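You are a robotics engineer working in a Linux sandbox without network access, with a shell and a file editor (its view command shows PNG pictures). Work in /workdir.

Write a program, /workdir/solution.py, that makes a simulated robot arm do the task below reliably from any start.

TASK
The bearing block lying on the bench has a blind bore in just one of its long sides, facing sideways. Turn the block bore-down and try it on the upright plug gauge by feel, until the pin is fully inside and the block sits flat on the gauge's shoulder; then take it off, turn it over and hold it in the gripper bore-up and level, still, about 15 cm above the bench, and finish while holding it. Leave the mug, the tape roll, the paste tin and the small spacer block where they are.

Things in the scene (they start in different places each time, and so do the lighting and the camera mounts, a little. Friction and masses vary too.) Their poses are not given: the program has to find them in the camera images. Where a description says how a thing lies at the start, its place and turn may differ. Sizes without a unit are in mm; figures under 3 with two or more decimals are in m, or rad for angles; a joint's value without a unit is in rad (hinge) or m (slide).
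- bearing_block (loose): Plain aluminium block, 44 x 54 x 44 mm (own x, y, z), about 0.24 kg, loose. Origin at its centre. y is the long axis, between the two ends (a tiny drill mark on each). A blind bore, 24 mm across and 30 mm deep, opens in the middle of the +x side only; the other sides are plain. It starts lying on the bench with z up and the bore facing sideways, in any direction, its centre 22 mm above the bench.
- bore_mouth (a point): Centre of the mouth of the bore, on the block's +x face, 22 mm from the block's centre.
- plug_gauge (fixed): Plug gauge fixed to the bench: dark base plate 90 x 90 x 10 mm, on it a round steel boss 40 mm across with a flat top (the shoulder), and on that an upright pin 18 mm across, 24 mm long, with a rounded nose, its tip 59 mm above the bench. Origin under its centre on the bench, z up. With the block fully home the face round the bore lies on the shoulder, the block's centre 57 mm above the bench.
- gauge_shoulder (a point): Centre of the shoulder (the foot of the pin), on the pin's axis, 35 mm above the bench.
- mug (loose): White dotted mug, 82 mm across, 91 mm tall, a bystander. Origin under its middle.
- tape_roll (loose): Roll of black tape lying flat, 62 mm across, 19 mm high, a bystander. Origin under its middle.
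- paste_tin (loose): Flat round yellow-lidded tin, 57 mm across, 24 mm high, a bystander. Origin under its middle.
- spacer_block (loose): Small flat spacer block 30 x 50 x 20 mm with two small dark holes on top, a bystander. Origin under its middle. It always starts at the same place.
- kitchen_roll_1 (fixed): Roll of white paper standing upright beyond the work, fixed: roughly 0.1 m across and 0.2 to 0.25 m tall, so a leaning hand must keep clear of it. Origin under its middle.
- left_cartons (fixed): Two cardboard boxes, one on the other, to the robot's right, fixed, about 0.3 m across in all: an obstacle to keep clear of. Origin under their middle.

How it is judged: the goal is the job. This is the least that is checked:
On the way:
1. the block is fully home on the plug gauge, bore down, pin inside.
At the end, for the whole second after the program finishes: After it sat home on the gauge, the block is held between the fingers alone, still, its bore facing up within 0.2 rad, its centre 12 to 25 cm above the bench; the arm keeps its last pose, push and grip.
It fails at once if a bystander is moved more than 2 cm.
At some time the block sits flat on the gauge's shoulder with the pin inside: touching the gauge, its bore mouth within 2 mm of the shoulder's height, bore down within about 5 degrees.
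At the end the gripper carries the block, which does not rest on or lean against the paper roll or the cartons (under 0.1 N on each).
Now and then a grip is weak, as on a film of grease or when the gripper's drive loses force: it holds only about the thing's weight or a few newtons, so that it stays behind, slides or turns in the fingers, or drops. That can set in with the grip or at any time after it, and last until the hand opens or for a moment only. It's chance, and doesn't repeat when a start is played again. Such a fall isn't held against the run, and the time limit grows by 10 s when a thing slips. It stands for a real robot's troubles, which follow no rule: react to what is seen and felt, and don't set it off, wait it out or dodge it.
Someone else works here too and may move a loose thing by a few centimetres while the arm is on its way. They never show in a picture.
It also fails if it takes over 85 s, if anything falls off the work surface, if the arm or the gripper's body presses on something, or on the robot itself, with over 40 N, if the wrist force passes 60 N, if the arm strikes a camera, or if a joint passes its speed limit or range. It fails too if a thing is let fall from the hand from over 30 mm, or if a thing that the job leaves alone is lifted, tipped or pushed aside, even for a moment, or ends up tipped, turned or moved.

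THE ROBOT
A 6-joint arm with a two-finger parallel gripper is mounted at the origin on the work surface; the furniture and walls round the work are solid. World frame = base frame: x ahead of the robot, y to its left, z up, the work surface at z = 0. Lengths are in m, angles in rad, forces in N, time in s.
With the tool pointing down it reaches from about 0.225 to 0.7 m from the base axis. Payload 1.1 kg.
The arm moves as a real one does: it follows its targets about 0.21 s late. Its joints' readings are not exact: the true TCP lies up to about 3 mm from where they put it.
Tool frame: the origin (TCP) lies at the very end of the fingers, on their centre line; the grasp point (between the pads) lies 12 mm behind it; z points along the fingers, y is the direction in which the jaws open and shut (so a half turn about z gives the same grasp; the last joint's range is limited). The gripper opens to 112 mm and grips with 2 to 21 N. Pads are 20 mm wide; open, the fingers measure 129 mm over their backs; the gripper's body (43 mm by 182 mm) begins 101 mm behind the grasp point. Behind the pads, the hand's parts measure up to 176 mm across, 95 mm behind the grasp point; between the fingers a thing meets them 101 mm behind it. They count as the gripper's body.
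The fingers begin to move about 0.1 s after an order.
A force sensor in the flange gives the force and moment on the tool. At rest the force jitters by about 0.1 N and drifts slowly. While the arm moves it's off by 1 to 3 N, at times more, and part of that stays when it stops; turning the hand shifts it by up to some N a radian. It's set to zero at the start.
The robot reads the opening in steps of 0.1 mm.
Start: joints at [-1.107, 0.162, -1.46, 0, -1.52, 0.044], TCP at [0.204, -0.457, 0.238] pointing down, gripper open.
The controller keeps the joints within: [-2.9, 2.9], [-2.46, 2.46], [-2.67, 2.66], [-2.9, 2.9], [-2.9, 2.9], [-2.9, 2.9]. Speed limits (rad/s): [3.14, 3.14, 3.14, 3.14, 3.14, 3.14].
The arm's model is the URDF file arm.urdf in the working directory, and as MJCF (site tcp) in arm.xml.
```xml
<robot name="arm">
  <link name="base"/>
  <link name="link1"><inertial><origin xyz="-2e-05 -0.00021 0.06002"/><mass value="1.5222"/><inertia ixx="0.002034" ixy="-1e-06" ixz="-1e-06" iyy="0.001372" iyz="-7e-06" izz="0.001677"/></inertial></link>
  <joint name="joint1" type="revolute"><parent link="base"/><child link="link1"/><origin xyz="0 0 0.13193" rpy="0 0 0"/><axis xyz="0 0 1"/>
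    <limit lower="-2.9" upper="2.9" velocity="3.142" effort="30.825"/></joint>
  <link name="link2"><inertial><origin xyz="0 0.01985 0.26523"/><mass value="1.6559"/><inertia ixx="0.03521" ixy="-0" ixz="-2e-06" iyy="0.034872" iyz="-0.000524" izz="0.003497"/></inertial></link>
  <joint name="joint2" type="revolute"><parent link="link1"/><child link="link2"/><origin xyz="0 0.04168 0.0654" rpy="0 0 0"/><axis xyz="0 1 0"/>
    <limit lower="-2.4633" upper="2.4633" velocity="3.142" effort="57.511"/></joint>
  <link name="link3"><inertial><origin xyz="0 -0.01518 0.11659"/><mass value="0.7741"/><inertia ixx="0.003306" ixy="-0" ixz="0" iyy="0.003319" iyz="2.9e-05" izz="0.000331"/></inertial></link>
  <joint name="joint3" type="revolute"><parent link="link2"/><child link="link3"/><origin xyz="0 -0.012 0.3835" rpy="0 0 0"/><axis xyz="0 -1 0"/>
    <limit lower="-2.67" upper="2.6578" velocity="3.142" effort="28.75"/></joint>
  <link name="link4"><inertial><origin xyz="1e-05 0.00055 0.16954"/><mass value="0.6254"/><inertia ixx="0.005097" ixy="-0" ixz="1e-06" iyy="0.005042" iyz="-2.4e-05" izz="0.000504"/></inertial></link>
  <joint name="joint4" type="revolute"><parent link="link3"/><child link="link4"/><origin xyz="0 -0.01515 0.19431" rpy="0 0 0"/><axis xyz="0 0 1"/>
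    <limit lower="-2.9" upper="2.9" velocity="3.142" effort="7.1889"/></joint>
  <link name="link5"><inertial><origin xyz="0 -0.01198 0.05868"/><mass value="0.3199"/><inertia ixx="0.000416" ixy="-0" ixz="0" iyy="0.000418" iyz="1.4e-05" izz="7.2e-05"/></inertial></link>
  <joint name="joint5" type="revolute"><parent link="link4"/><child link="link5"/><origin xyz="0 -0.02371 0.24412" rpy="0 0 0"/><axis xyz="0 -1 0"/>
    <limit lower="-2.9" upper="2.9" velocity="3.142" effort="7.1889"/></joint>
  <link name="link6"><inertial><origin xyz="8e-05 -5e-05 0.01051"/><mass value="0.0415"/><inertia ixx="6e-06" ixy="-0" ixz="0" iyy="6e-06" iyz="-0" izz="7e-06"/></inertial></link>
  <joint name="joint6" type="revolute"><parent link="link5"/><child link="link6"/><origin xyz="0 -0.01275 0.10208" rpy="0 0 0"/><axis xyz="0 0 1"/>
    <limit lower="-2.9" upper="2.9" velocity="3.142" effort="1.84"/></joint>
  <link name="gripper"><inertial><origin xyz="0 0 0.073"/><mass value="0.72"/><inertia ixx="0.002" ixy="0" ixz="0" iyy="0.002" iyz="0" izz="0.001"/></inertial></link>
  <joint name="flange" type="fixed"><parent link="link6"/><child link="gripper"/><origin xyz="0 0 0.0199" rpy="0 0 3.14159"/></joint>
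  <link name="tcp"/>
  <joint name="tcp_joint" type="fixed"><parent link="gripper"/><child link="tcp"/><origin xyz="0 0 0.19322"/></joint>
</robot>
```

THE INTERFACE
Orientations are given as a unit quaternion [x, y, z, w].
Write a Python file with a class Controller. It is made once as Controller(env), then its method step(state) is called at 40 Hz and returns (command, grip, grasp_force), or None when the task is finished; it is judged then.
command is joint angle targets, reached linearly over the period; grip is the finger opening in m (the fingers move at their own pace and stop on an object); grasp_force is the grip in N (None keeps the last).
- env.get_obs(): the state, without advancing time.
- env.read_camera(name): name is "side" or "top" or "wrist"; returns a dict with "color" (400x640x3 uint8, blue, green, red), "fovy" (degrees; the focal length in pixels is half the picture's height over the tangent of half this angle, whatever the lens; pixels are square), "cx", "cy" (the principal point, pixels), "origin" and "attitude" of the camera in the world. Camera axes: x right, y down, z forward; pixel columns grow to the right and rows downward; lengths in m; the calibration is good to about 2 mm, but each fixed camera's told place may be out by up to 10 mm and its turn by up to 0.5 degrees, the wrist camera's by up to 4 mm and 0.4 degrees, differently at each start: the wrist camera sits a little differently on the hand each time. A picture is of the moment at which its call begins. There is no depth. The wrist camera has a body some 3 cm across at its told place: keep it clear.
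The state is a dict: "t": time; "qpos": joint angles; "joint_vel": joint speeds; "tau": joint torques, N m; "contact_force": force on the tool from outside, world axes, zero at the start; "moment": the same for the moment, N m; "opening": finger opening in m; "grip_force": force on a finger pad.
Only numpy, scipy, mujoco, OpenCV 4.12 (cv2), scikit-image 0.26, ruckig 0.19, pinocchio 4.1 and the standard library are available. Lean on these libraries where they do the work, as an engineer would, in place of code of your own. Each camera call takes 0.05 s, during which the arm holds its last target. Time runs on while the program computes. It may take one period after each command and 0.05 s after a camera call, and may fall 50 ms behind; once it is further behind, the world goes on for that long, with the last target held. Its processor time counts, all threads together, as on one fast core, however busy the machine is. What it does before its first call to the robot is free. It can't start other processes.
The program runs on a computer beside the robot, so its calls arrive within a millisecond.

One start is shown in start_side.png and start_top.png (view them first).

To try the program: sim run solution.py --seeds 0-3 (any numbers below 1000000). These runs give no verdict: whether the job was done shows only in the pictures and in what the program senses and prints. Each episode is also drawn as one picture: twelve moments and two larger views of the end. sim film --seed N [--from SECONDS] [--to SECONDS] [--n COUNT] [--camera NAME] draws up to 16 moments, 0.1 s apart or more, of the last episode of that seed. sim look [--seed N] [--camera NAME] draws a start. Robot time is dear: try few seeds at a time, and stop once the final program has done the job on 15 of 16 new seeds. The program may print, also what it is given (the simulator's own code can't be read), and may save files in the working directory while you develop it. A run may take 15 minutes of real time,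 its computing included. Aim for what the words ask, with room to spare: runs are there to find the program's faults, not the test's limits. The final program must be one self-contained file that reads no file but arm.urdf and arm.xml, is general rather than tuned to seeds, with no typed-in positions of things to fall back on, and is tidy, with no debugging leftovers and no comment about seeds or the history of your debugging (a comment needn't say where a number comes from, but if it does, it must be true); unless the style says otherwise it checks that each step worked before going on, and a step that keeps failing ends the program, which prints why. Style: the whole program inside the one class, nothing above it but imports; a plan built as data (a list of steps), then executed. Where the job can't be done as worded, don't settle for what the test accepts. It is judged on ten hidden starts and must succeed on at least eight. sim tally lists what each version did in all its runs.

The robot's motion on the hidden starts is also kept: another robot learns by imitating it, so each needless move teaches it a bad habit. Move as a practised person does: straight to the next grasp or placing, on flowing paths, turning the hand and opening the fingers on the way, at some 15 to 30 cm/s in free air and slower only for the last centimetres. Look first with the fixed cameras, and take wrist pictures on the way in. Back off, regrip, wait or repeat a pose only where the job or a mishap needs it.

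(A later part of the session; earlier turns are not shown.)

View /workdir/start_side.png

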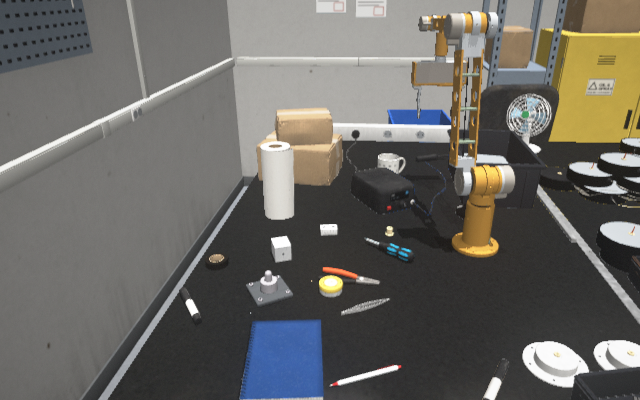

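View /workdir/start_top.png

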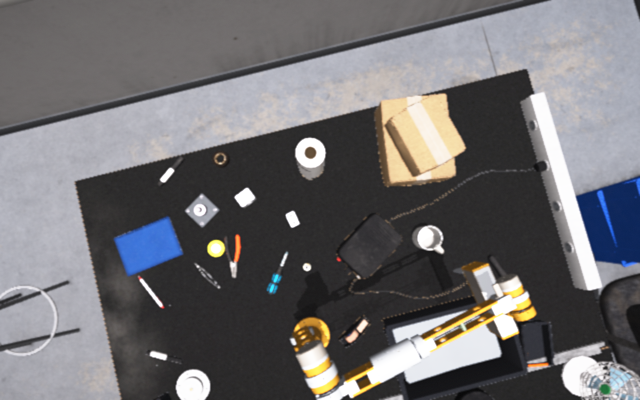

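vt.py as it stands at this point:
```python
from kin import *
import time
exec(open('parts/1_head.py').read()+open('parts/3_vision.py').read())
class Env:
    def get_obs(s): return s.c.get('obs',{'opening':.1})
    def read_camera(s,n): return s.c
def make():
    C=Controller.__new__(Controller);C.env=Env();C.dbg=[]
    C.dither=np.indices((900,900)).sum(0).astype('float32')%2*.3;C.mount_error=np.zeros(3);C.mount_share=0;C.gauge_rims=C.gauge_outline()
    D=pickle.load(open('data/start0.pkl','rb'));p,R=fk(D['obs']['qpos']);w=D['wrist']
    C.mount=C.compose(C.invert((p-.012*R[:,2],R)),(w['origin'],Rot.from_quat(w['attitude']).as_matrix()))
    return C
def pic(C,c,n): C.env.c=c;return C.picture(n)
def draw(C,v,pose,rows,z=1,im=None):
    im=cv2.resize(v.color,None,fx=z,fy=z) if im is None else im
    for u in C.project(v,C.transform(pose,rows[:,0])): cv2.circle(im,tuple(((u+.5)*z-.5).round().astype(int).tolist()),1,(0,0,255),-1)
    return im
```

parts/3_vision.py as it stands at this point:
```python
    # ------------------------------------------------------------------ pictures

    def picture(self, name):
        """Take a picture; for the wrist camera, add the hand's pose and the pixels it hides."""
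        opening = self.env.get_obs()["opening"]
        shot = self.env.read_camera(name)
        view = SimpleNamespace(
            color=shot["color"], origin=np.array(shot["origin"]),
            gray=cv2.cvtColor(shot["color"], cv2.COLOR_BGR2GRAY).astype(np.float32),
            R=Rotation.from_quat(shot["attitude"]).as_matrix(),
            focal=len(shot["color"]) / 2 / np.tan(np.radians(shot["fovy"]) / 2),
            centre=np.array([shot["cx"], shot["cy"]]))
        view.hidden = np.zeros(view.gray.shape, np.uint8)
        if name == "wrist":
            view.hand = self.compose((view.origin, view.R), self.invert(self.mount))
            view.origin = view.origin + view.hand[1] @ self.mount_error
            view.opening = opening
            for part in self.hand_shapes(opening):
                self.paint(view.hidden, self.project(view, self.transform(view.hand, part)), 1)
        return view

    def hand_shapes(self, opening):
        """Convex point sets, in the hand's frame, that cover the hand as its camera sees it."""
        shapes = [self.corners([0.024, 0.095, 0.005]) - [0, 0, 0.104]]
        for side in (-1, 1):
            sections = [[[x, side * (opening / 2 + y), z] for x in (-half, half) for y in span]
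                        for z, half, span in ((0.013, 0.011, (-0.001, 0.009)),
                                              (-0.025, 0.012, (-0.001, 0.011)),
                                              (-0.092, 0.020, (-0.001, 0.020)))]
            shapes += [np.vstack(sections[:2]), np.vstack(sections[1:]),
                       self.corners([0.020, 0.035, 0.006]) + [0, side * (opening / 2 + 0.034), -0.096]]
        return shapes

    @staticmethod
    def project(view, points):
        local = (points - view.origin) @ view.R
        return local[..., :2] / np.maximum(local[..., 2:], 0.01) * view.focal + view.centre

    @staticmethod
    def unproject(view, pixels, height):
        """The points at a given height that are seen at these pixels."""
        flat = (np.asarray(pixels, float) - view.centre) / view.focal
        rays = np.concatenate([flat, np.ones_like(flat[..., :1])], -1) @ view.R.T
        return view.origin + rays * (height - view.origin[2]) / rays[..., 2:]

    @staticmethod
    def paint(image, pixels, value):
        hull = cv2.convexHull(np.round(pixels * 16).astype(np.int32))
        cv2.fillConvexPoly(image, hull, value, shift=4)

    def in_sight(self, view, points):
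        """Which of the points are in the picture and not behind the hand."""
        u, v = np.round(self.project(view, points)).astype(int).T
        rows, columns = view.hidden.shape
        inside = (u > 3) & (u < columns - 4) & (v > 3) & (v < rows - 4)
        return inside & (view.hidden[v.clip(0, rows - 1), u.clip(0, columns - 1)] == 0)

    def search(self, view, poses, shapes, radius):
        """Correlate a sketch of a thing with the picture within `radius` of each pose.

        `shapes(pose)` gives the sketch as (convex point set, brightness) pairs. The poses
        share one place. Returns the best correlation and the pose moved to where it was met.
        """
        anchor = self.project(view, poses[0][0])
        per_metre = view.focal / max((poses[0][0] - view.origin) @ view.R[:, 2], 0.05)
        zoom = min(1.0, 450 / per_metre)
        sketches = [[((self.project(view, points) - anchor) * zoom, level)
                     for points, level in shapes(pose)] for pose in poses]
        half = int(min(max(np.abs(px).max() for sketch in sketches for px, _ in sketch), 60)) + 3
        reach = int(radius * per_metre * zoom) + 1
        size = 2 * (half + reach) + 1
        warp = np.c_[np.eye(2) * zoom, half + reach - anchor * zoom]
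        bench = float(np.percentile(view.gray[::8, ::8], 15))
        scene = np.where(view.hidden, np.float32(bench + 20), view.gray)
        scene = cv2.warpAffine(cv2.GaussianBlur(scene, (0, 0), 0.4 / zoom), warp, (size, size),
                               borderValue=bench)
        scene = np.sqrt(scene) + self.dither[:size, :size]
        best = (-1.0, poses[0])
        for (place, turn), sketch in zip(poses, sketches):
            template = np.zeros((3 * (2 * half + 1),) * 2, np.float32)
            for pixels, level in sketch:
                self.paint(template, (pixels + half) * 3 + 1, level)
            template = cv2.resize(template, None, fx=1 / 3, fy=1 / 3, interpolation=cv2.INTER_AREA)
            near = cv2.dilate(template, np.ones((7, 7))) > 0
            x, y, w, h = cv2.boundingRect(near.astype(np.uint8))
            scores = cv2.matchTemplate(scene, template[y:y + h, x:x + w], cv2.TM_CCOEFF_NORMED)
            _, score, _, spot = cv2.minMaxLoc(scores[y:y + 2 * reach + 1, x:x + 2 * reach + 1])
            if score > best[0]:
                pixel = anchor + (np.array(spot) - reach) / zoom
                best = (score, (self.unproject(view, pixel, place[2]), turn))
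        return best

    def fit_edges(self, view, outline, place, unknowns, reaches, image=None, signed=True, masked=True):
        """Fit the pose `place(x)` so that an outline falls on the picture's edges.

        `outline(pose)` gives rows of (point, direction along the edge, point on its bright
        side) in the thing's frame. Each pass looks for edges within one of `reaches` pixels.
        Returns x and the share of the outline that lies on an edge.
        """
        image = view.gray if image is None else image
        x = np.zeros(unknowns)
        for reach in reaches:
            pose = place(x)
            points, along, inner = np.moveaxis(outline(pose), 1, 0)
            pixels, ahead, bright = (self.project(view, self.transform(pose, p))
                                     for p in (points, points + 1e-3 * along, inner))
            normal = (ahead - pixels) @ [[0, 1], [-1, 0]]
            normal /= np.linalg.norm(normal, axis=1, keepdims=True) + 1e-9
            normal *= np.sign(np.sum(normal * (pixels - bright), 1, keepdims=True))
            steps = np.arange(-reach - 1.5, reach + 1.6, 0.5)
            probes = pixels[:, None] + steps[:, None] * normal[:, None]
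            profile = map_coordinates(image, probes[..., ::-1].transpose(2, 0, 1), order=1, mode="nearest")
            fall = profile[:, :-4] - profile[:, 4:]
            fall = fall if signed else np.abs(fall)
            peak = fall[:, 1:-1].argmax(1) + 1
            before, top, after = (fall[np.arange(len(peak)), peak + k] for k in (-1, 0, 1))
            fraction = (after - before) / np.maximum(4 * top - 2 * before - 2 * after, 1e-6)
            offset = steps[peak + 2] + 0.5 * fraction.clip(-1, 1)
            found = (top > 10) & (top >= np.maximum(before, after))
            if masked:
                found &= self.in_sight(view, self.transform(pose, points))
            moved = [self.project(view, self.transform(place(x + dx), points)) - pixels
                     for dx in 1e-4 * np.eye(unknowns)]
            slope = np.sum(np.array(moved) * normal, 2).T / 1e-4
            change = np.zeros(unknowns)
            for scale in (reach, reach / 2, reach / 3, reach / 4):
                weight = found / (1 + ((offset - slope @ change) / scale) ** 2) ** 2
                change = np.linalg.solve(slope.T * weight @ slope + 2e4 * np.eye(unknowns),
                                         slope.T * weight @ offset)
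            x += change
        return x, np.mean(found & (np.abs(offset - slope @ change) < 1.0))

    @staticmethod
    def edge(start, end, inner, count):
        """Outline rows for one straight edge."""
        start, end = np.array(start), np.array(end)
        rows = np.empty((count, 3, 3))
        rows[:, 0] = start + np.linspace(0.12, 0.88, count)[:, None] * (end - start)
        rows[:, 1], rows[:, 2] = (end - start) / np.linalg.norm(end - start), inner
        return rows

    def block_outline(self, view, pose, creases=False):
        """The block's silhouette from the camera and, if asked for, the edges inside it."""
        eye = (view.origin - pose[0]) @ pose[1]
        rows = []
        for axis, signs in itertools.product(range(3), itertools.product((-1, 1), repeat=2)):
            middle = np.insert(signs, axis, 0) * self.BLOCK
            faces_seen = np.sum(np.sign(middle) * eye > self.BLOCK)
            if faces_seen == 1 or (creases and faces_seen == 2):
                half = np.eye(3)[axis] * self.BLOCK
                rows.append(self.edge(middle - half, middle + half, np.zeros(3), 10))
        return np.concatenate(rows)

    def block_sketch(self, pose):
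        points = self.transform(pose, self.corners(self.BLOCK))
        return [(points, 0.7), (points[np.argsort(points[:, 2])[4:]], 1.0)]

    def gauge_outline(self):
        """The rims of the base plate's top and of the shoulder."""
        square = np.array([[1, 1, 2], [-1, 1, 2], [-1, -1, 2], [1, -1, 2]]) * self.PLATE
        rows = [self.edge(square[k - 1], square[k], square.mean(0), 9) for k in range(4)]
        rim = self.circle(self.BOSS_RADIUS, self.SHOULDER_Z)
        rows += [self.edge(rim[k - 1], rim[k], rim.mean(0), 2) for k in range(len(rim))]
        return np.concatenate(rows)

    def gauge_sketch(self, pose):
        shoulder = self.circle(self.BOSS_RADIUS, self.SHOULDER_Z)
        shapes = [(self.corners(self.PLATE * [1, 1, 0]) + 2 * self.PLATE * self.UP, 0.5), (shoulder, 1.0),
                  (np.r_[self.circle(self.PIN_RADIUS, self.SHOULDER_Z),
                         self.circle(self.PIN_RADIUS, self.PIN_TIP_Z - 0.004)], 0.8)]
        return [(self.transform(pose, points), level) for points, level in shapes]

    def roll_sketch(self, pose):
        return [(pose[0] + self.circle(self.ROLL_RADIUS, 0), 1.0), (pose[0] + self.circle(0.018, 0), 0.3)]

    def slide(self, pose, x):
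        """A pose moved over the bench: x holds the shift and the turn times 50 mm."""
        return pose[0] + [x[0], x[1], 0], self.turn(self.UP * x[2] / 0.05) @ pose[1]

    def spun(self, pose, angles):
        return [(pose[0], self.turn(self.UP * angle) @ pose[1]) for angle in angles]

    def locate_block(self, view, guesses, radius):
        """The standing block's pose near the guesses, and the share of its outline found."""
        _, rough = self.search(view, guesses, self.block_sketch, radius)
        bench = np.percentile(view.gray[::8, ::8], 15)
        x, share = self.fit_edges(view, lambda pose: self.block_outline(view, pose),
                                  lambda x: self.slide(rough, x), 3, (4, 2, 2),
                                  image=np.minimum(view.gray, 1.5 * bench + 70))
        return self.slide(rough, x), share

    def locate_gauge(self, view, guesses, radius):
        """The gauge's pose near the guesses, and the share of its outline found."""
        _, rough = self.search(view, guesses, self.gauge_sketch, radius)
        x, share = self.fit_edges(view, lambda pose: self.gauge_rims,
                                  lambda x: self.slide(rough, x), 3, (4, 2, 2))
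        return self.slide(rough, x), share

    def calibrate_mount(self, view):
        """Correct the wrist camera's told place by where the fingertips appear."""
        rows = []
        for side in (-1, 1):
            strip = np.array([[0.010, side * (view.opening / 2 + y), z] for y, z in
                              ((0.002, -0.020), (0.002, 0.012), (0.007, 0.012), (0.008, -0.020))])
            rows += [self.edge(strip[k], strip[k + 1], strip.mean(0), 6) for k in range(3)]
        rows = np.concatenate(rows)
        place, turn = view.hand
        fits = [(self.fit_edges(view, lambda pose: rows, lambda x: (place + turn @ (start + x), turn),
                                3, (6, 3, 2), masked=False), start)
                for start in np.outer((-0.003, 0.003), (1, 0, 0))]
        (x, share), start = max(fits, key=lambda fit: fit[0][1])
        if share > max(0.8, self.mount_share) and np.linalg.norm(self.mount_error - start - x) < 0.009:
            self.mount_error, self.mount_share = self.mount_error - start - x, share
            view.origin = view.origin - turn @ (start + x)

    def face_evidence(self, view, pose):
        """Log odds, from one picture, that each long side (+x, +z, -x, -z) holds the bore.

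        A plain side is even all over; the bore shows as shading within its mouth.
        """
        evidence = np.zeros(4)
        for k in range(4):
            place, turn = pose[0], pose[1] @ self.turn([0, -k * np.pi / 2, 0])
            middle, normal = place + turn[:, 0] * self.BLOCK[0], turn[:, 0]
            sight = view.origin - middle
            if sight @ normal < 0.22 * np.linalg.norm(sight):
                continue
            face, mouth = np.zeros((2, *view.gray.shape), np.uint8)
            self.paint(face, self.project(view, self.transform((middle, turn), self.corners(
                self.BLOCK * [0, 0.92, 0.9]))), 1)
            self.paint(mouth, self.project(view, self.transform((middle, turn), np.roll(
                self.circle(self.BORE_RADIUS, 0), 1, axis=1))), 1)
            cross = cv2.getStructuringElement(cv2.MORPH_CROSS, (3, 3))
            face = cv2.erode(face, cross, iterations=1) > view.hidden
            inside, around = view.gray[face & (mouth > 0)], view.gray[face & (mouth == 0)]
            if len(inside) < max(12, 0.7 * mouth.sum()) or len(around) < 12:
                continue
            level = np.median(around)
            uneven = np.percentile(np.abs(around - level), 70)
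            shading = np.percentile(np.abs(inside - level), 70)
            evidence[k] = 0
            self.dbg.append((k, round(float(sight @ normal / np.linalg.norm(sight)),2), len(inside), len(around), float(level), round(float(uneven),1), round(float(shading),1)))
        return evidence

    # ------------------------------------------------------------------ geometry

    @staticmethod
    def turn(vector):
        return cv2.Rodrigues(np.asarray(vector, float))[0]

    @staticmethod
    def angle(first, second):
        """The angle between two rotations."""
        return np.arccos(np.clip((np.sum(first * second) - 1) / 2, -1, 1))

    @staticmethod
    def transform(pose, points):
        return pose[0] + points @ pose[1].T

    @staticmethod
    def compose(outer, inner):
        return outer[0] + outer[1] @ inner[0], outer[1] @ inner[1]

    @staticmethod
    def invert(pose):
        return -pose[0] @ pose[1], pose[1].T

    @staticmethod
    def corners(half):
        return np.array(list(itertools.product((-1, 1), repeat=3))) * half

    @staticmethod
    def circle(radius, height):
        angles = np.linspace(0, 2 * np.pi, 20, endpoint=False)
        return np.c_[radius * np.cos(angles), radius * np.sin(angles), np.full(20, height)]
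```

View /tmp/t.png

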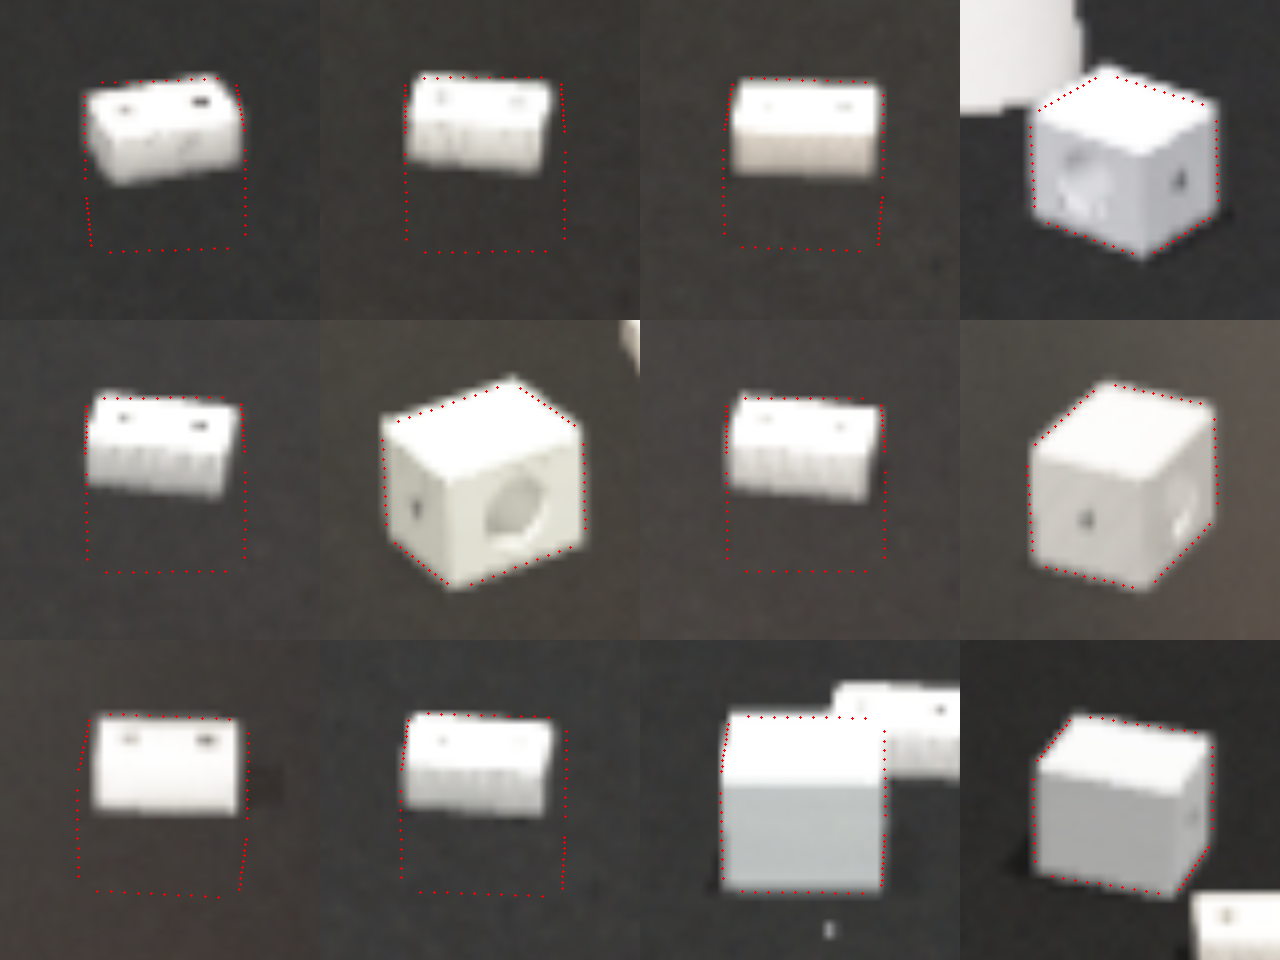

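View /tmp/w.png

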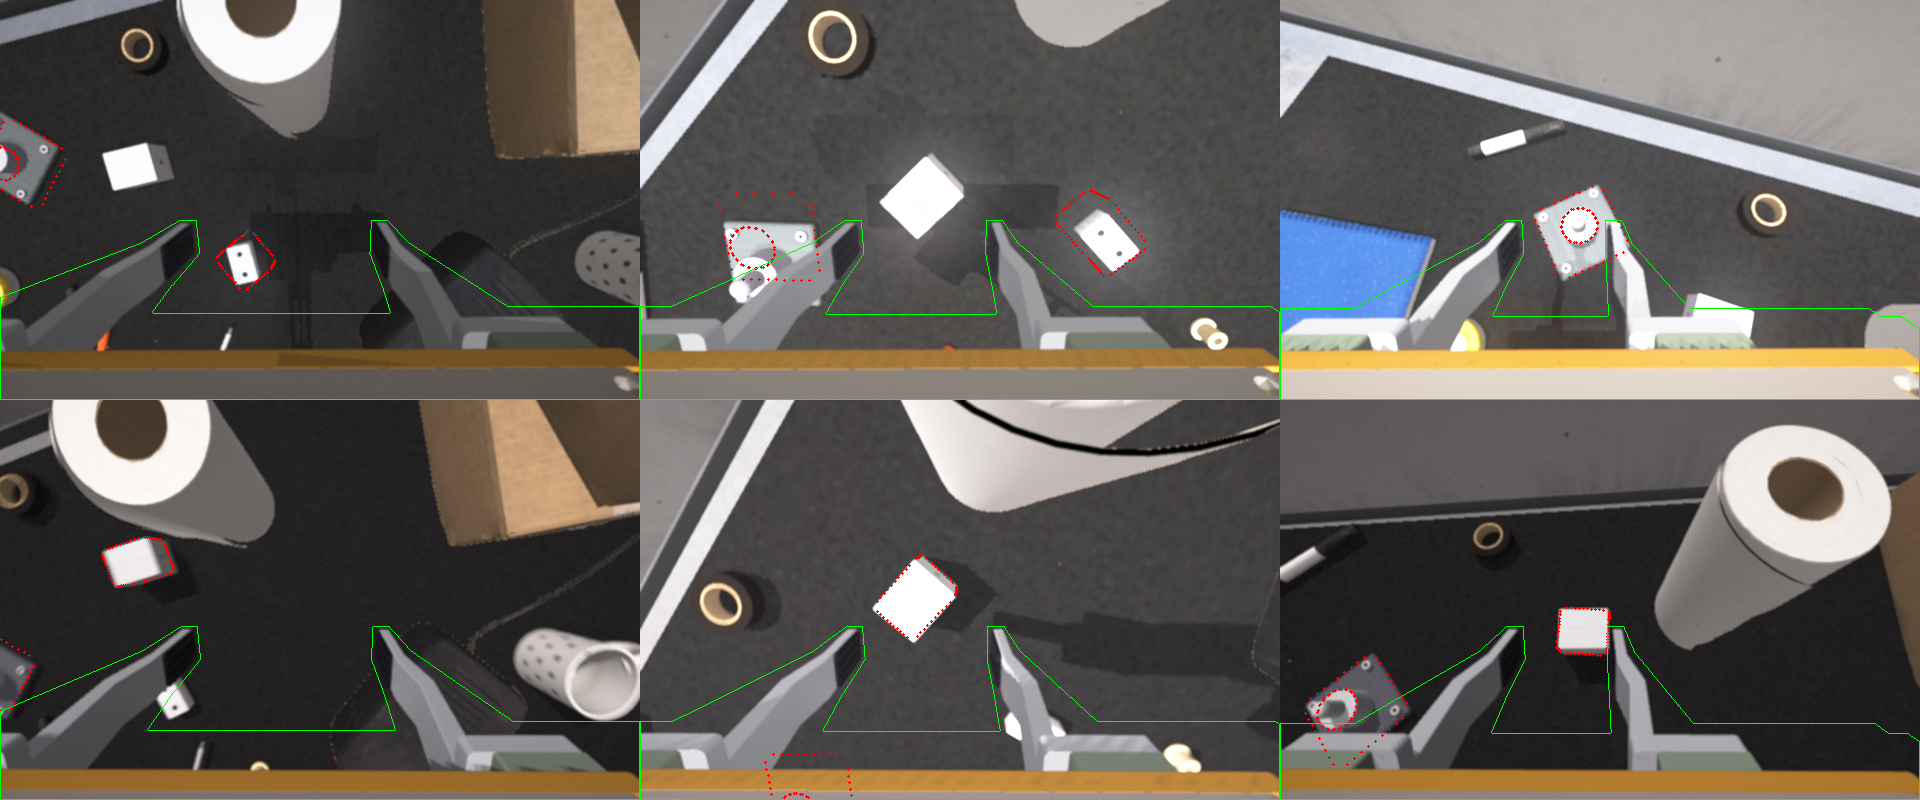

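```bash
cd /workdir; python - <<'E'
from vt import *
from scipy.ndimage import map_coordinates as mc
C=make();print(C.mount)
for k in (0,1):
    P,L=pickle.load(open(f'data/ex{k}.pkl','rb'))
    for i in (4,7,10,12,14,16,18):
        v=pic(C,P[i],'wrist');out=[]
        for s in (-1,1):
            u=C.project(v,C.transform(v.hand,np.array([.01,s*(v.opening/2+.0045),.012]))).round().astype(int)
            w=v.gray[u[1]-8:u[1]+25,u[0]-25:u[0]+25];lo=np.percentile(w,30);hi=np.percentile(w,95);m_=w>(lo+hi)/2
            r=np.argmax(m_.sum(1)>3)
            for dr in (1,14):
                xs=np.where(m_[r+dr])[0];out+=[r+dr+u[1]-8,xs.min()+u[0]-25,xs.max()+u[0]-25] if len(xs) else [0,0,0]
        print(i,round(v.opening,4),np.array(out), 'pred',C.project(v,C.transform(v.hand,np.array([[.01,s*(v.opening/2+y),.012] for s in (-1,1) for y in (.002,.007)]))).round(1).ravel())
E
```

```text
(array([ 0.0703,  0.0233, -0.1602]), array([[-0.0009, -0.9697, -0.2445],
       [ 1.    , -0.0007, -0.0011],
       [ 0.0009, -0.2445,  0.9697]]))
4 0.1115 [217 181 182 230 170 180 223 377 385 236 385 394] pred [185.2 224.  177.  224.1 374.6 223.9 382.8 223.9]
7 0.1115 [224 179 187 237 161 171 223 378 385 236 385 394] pred [185.2 224.  177.  224.1 374.6 223.9 382.8 223.9]
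10 0.1115 [224 178 187 237 161 171 223 378 386 236 385 395] pred [185.2 224.  177.  224.1 374.6 223.9 382.8 223.9]
12 0.08 [224 204 212 237 190 199 223 352 360 236 356 366] pred [211.  224.  202.8 224.  348.7 224.  356.9 223.9]
14 0.08 [224 204 213 237 190 199 223 352 360 236 356 366] pred [211.  224.  202.8 224.  348.7 224.  356.9 223.9]
16 0.0541 [224 225 234 237 213 223 217 307 330 230 307 317] pred [232.2 224.  224.  224.  327.5 224.  335.7 224. ]
18 0.054 [224 225 234 237 213 223 217 307 333 230 307 341] pred [232.3 224.  224.2 224.  327.4 224.  335.6 224. ]
4 0.1115 [230 181 190 243 163 175 231 380 388 244 387 397] pred [185.2 224.  177.  224.1 374.6 223.9 382.8 223.9]
7 0.1115 [230 181 189 243 164 174 230 379 388 243 386 396] pred [185.2 224.  177.  224.1 374.6 223.9 382.8 223.9]
10 0.1115 [230 181 189 243 164 174 230 380 388 243 386 396] pred [185.2 224.  177.  224.1 374.6 223.9 382.8 223.9]
12 0.08 [230 206 214 243 193 202 230 354 362 243 358 368] pred [211.  224.  202.8 224.  348.7 224.  356.9 223.9]
14 0.08 [230 206 215 243 193 202 230 353 362 243 357 368] pred [211.  224.  202.8 224.  348.7 224.  356.9 223.9]
16 0.0541 [217 243 252 230 228 234 217 307 315 230 333 341] pred [232.2 224.  224.  224.  327.5 224.  335.7 224. ]
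18 0.054 [230 227 236 243 216 226 217 307 327 230 307 340] pred [232.3 224.  224.2 224.  327.4 224.  335.6 224. ]
```

```bash
cd /workdir; python - <<'E'
import re
s=open('parts/3_vision.py').read()
s=s.replace("((0.002, -0.020), (0.002, 0.012), (0.007, 0.012), (0.008, -0.020))","((0.002, 0.0), (0.002, 0.012), (0.007, 0.012), (0.0073, 0.0))")
s=s.replace("""[self.corners([0.024, 0.095, 0.005]) - [0, 0, 0.104]]""","""[self.corners([0.021, 0.095, 0.02]) - [0, 0, 0.121]]""")
s=s.replace("(-0.092, 0.020, (-0.001, 0.020))","(-0.092, 0.014, (-0.001, 0.017))").replace("self.corners([0.020, 0.035, 0.006]) + [0, side * (opening / 2 + 0.034), -0.096]","self.corners([0.019, 0.035, 0.006]) + [0, side * (opening / 2 + 0.034), -0.099]")
# bleed in template
s=s.replace("""            template = cv2.resize(template, None, fx=1 / 3, fy=1 / 3, interpolation=cv2.INTER_AREA)
""","""            template = cv2.dilate(template, np.ones((3, 3)), iterations=int(zoom > 0.7))
            template = cv2.resize(template, None, fx=1 / 3, fy=1 / 3, interpolation=cv2.INTER_AREA)
""")
s=s.replace("zoom = min(1.0, 450 / per_metre)","zoom = min(1.0, 500 / per_metre)")
s=s.replace("""            change = np.zeros(unknowns)
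""","""            slope = np.c_[slope, np.full(len(slope), float(signed))]  # bright things look a little larger
            change = np.zeros(unknowns + 1)
            change[-1] = 0.6
""").replace("""slope.T * weight @ slope + 2e4 * np.eye(unknowns),
                                         slope.T * weight @ offset)
            x += change""","""slope.T * weight @ slope + prior,
                                         slope.T * weight @ offset + 0.6 * prior[-1])
            x += change[:-1]""").replace("""        x = np.zeros(unknowns)
""","""        x, prior = np.zeros(unknowns), np.diag([2e4] * unknowns + [8.0])
""")
open('parts/3_vision.py','w').write(s)
E
cat > vtest.py <<'E'
from vt import *
C=make();D=pickle.load(open('data/start0.pkl','rb'));I=np.eye(3);T=[];mid=np.array([.45,0,0])
for i in range(12):
    t=time.time()
    top=pic(C,dict(D['top'],color=cv2.imread(f'pics/look_{i+2}.png')),'top');side=pic(C,dict(D['side'],color=cv2.imread(f'pics/look_{i+14}.png')),'side')
    sb,b=C.search(top,C.spun((mid+[0,0,.022],I),np.arange(12)*np.pi/12),C.block_sketch,.5)
    s2=C.search(top,C.spun((np.array([.39,.09,.022]),I),np.arange(12)*np.pi/12),C.block_sketch,.025)[0]
    sg,g=C.search(top,C.spun((mid,I),np.arange(6)*np.pi/12),C.gauge_sketch,.5)
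    sr,r=C.search(top,[(mid+[0,0,.23],I)],C.roll_sketch,.4)
    b,shb=C.locate_block(top,C.spun(b,np.arange(12)*np.pi/12),.01);g,shg=C.locate_gauge(top,[g],.015)
    b2,sh2=C.locate_block(side,C.spun(b,[-.1,0,.1]),.07)
    C.dbg=[];C.face_evidence(side,b2)
    print(i+3,np.round([sb,s2,sg,sr,shb,shg,sh2],2),b[0][:2],round(C.angle(b[1],b2[1]),2),C.dbg,round(time.time()-t,3))
    im=draw(C,side,b2,C.block_outline(side,b2),8);u=(C.project(side,b2[0])*8).astype(int);T.append(im[u[1]-160:u[1]+160,u[0]-160:u[0]+160])
cv2.imwrite('/tmp/t.png',np.vstack([np.hstack(T[i:i+4]) for i in (0,4,8)]))
T=[]
for k in (0,1):
    C=make();P,L=pickle.load(open(f'data/ex{k}.pkl','rb'));top=pic(C,P[0],'top')
    sb,b=C.search(top,C.spun((mid+[0,0,.022],I),np.arange(12)*np.pi/12),C.block_sketch,.5);sg,g=C.search(top,C.spun((mid,I),np.arange(6)*np.pi/12),C.gauge_sketch,.5)
    b,shb=C.locate_block(top,C.spun(b,np.arange(12)*np.pi/12),.01);g,shg=C.locate_gauge(top,[g],.015);print('top',b[0],g[0])
    for i in range(2,22):
        C.mount_share=0;t=time.time();v=pic(C,P[i],'wrist');C.calibrate_mount(v);t1=time.time()
        b2,sb=C.locate_block(v,C.spun(b,[-.3,0,.3]),.05);t2=time.time();g2,sg=C.locate_gauge(v,[g],.03);C.dbg=[];C.face_evidence(v,b2)
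        print(i,round(v.opening,3),C.mount_error*1e3,round(C.mount_share,2),'B',b2[0][:2],round(np.arctan2(b2[1][1,0],b2[1][0,0]),3),round(sb,2),'G',g2[0][:2],round(sg,2),C.dbg)
        if i in (8,14,18):
            im=draw(C,v,b2,C.block_outline(v,b2));draw(C,v,g2,C.gauge_rims,im=im);cv2.drawContours(im,cv2.findContours(v.hidden,0,1)[0],-1,(0,255,0));T.append(im)
cv2.imwrite('/tmp/w.png',np.vstack([np.hstack(T[:3]),np.hstack(T[3:])]))
E
python vtest.py
```

View /tmp/t.png

```text
3 [0.95 0.85 0.93 0.78 1.   0.87 1.  ] [0.4592 0.2576] 0.09 [(0, 0.23, 23, 22, 142.0, 2.0, 1.0), (1, 0.49, 42, 68, 254.0, 0.0, 0.0)] 0.061
4 [0.95 0.84 0.94 0.78 1.   1.   1.  ] [0.5006 0.2292] 0.02 [(1, 0.48, 40, 67, 255.0, 0.0, 0.0)] 0.059
5 [0.94 0.83 0.91 0.75 1.   0.82 1.  ] [0.4472 0.326 ] 0.0 [(0, 0.54, 52, 94, 157.0, 3.1, 41.4), (1, 0.52, 50, 88, 255.0, 0.0, 0.0)] 0.059
6 [0.97 0.83 0.92 0.75 1.   0.86 0.88] [0.5191 0.1158] 0.03 [(0, 0.65, 45, 73, 197.0, 2.0, 21.0), (1, 0.44, 30, 49, 255.0, 0.0, 0.0)] 0.058
7 [0.93 0.63 0.85 0.8  1.   0.99 1.  ] [0.5045 0.3704] 0.06 [(0, 0.82, 72, 157, 162.0, 3.0, 2.0), (1, 0.52, 48, 90, 255.0, 0.0, 0.0)] 0.057
8 [0.96 0.64 0.9  0.76 1.   0.87 1.  ] [0.4441 0.2256] 0.04 [(0, 0.76, 58, 118, 223.0, 2.0, 32.0), (1, 0.48, 40, 65, 255.0, 0.0, 0.0)] 0.058
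9 [0.95 0.84 0.94 0.75 1.   0.89 1.  ] [0.5798 0.1968] 0.09 [(0, 0.51, 39, 67, 189.0, 2.0, 1.0), (1, 0.46, 37, 58, 255.0, 0.0, 0.0)] 0.058
10 [0.96 0.35 0.93 0.76 1.   0.99 1.  ] [0.4784 0.2425] 0.03 [(1, 0.48, 40, 71, 252.0, 1.0, 1.0), (2, 0.39, 31, 59, 184.0, 3.0, 15.0)] 0.062
11 [0.94 0.4  0.91 0.77 1.   0.93 0.77] [0.5423 0.1429] 0.01 [(1, 0.45, 36, 49, 248.0, 0.0, 0.0)] 0.061
12 [0.95 0.64 0.91 0.76 1.   0.87 1.  ] [0.5862 0.2794] 0.04 [(1, 0.49, 42, 75, 255.0, 0.0, 0.0)] 0.061
13 [0.93 0.38 0.95 0.79 1.   0.95 0.78] [0.4445 0.1638] 0.0 [(0, 0.86, 66, 138, 194.0, 2.0, 2.0), (1, 0.49, 40, 62, 255.0, 0.0, 0.0)] 0.059
14 [0.95 0.84 0.94 0.78 1.   0.95 1.  ] [0.4205 0.0935] 0.02 [(0, 0.84, 59, 108, 169.0, 1.0, 1.0), (1, 0.46, 34, 50, 252.0, 0.0, 0.0)] 0.059
top [0.5085 0.2049 0.022 ] [0.5172 0.3777 0.    ]
2 0.112 [-0.2438 -1.8107 -1.6943] 0.83 B [0.5606 0.1914] -0.05 0.0 G [0.5508 0.3449] 0.0 []
3 0.112 [-0.1647 -1.7886 -1.9216] 0.89 B [0.5625 0.1787] 0.55 0.0 G [0.551  0.3452] 0.0 []
4 0.112 [-0.2227 -1.7176 -1.7924] 1.0 B [0.4869 0.1193] -0.05 0.0 G [0.5531 0.3494] 0.0 []
5 0.112 [-0.1603 -1.7679 -2.0434] 1.0 B [0.4672 0.1737] -0.05 0.0 G [0.5581 0.3604] 0.0 []
6 0.112 [-0.16   -1.7417 -1.9897] 1.0 B [0.4883 0.1523] 0.25 0.0 G [0.5562 0.3714] 0.0 []
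7 0.112 [-0.1726 -1.6705 -1.9736] 1.0 B [0.5099 0.1995] 0.247 0.93 G [0.5535 0.3927] 0.0 [(1, 0.69, 311, 887, 255.0, 0.0, 0.0)]
8 0.112 [-0.2315 -1.7396 -1.8882] 1.0 B [0.5113 0.2001] 0.243 0.95 G [0.5068 0.3562] 0.11 [(1, 0.84, 347, 986, 253.0, 0.0, 0.0)]
9 0.112 [-0.2081 -1.735  -1.9106] 1.0 B [0.5122 0.2012] 0.263 0.97 G [0.5184 0.3739] 0.76 [(1, 0.95, 368, 1026, 245.0, 0.0, 0.0)]
10 0.112 [-0.2299 -1.7369 -1.8336] 1.0 B [0.5127 0.2019] 0.268 1.0 G [0.5187 0.3745] 0.82 [(1, 0.98, 367, 1030, 245.0, 0.0, 0.0)]
11 0.087 [-0.3616 -1.6932 -1.4725] 1.0 B [0.5128 0.2017] 0.259 0.98 G [0.5187 0.3743] 0.84 [(1, 0.98, 372, 1041, 251.0, 0.0, 0.0)]
12 0.08 [-0.5    -1.7264 -1.3156] 1.0 B [0.5122 0.2014] 0.279 0.97 G [0.5189 0.3742] 0.67 [(1, 0.98, 412, 1156, 255.0, 0.0, 0.0)]
13 0.08 [-0.5001 -1.711  -1.2348] 1.0 B [0.5126 0.2013] 0.26 1.0 G [0.5196 0.3738] 0.58 [(1, 0.98, 518, 1515, 255.0, 0.0, 0.0)]
14 0.08 [-0.4963 -1.7711 -1.1864] 1.0 B [0.5131 0.2008] 0.252 0.9 G [0.5433 0.3614] 0.13 [(1, 0.96, 693, 2108, 255.0, 0.0, 1.0)]
15 0.08 [-0.5226 -1.7757 -1.1158] 1.0 B [0.5137 0.2008] 0.26 1.0 G [0.5493 0.37  ] 0.05 [(1, 0.95, 786, 2398, 255.0, 1.0, 1.0)]
16 0.054 [-0.9699 -1.8936  0.0565] 1.0 B [0.5134 0.2012] 0.262 0.95 G [0.545  0.3596] 0.11 [(1, 0.96, 782, 2394, 255.0, 1.0, 1.0)]
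17 0.054 [-0.9699 -1.8936  0.0565] 0 B [0.5146 0.2019] 0.266 1.0 G [0.521  0.3741] 0.59 [(1, 0.99, 664, 1967, 255.0, 0.0, 0.0)]
18 0.054 [-1.1206 -1.8879  0.3554] 1.0 B [0.5155 0.2019] 0.291 0.47 G [0.5215 0.376 ] 0.64 []
19 0.054 [-1.1123 -1.8827  0.3676] 1.0 B [0.5138 0.1531] 0.55 0.0 G [0.5216 0.376 ] 0.59 []
20 0.054 [-1.1213 -1.8763  0.208 ] 1.0 B [0.5716 0.1801] 0.25 0.0 G [0.5222 0.3758] 0.53 []
21 0.054 [-1.1213 -1.8763  0.208 ] 0 B [0.5361 0.1992] -0.05 0.0 G [0.5209 0.3919] 0.13 []
top [0.5358 0.132  0.022 ] [0.3991 0.3705 0.    ]
2 0.112 [ 3.5462 -2.7667  0.219 ] 0.83 B [0.4991 0.0453] -0.104 0.0 G [0.4344 0.3405] 0.0 []
3 0.112 [ 3.5651 -2.7172  0.0941] 0.86 B [0.4996 0.0453] -0.104 0.0 G [0.4351 0.338 ] 0.0 []
4 0.112 [ 3.5193 -2.7698  0.0513] 1.0 B [0.4968 0.0801] -0.104 0.0 G [0.4387 0.3429] 0.0 []
5 0.112 [ 3.5417 -2.8221  0.0239] 1.0 B [0.4719 0.1485] -0.104 0.0 G [0.4416 0.3521] 0.0 []
6 0.112 [ 3.5072 -2.662   0.2168] 1.0 B [0.5256 0.076 ] -0.058 0.03 G [0.4432 0.3667] 0.0 [(1, 0.62, 199, 446, 120.5, 12.5, 12.5)]
7 0.112 [ 3.4509 -2.6361  0.0803] 1.0 B [0.5419 0.1327] 0.215 0.82 G [0.4373 0.3802] 0.0 [(1, 0.7, 321, 919, 255.0, 0.0, 0.0)]
8 0.112 [ 3.4047 -2.6786  0.2004] 1.0 B [0.5436 0.1335] 0.219 0.77 G [0.41   0.3656] 0.16 [(1, 0.84, 353, 1005, 237.0, 2.0, 1.0)]
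9 0.112 [ 3.3951 -2.7146  0.0229] 1.0 B [0.545  0.1328] 0.219 0.87 G [0.4101 0.3651] 0.59 [(1, 0.94, 363, 1036, 239.0, 1.0, 1.0)]
10 0.112 [ 3.3887 -2.7111  0.0397] 1.0 B [0.546  0.1325] 0.221 0.97 G [0.4111 0.3652] 0.64 [(1, 0.97, 366, 1020, 235.0, 1.0, 1.0)]
11 0.087 [ 2.4185 -3.0843  2.4496] 1.0 B [0.5454 0.1313] 0.215 1.0 G [0.4119 0.3632] 0.64 [(1, 0.98, 368, 1072, 234.0, 1.0, 1.0)]
12 0.08 [ 3.1074 -2.8084  0.3606] 1.0 B [0.5458 0.131 ] 0.22 0.85 G [0.4137 0.3656] 0.62 [(1, 0.98, 406, 1168, 232.0, 1.0, 1.0)]
13 0.08 [ 3.1767 -2.7754 -0.1033] 1.0 B [0.5458 0.1311] 0.211 1.0 G [0.3619 0.3527] 0.0 [(1, 0.97, 513, 1528, 227.0, 1.0, 2.0)]
14 0.08 [ 3.2459 -2.8257  0.1142] 1.0 B [0.5458 0.1314] 0.192 0.93 G [0.409  0.3221] 0.0 [(1, 0.95, 700, 2098, 255.0, 0.0, 0.0)]
15 0.08 [ 3.1613 -2.9275  0.7109] 1.0 B [0.5458 0.1314] 0.192 0.92 G [0.4164 0.3962] 0.0 [(1, 0.95, 798, 2391, 255.0, 0.0, 0.0)]
16 0.054 [ 2.7505 -2.9891  1.7701] 1.0 B [0.5454 0.1315] 0.197 0.92 G [0.4125 0.4001] 0.0 [(1, 0.95, 759, 2307, 255.0, 0.0, 0.0)]
17 0.054 [ 2.6164 -2.9736  1.6562] 1.0 B [0.5455 0.1315] 0.231 0.95 G [0.4237 0.3371] 0.0 [(1, 0.98, 533, 1565, 229.0, 1.0, 2.0)]
18 0.054 [ 2.5272 -3.0382  1.8665] 1.0 B [0.5464 0.1309] 0.208 0.75 G [0.4119 0.3637] 0.46 [(1, 0.97, 408, 1146, 229.0, 2.0, 2.0)]
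19 0.054 [ 2.5602 -3.0526  1.7604] 1.0 B [0.5467 0.1315] 0.201 0.88 G [0.4129 0.3644] 0.46 [(1, 0.97, 403, 1148, 229.0, 2.0, 2.0)]
20 0.054 [ 2.5289 -3.0606  1.6929] 1.0 B [0.548 0.132] 0.213 0.62 G [0.4146 0.3629] 0.24 [(1, 0.97, 501, 1083, 228.0, 2.0, 1.0)]
21 0.054 [ 2.5149 -3.0453  1.7425] 1.0 B [0.5476 0.1321] 0.212 0.27 G [0.4276 0.3665] 0.01 [(1, 0.96, 644, 1473, 253.0, 1.0, 0.0)]
```

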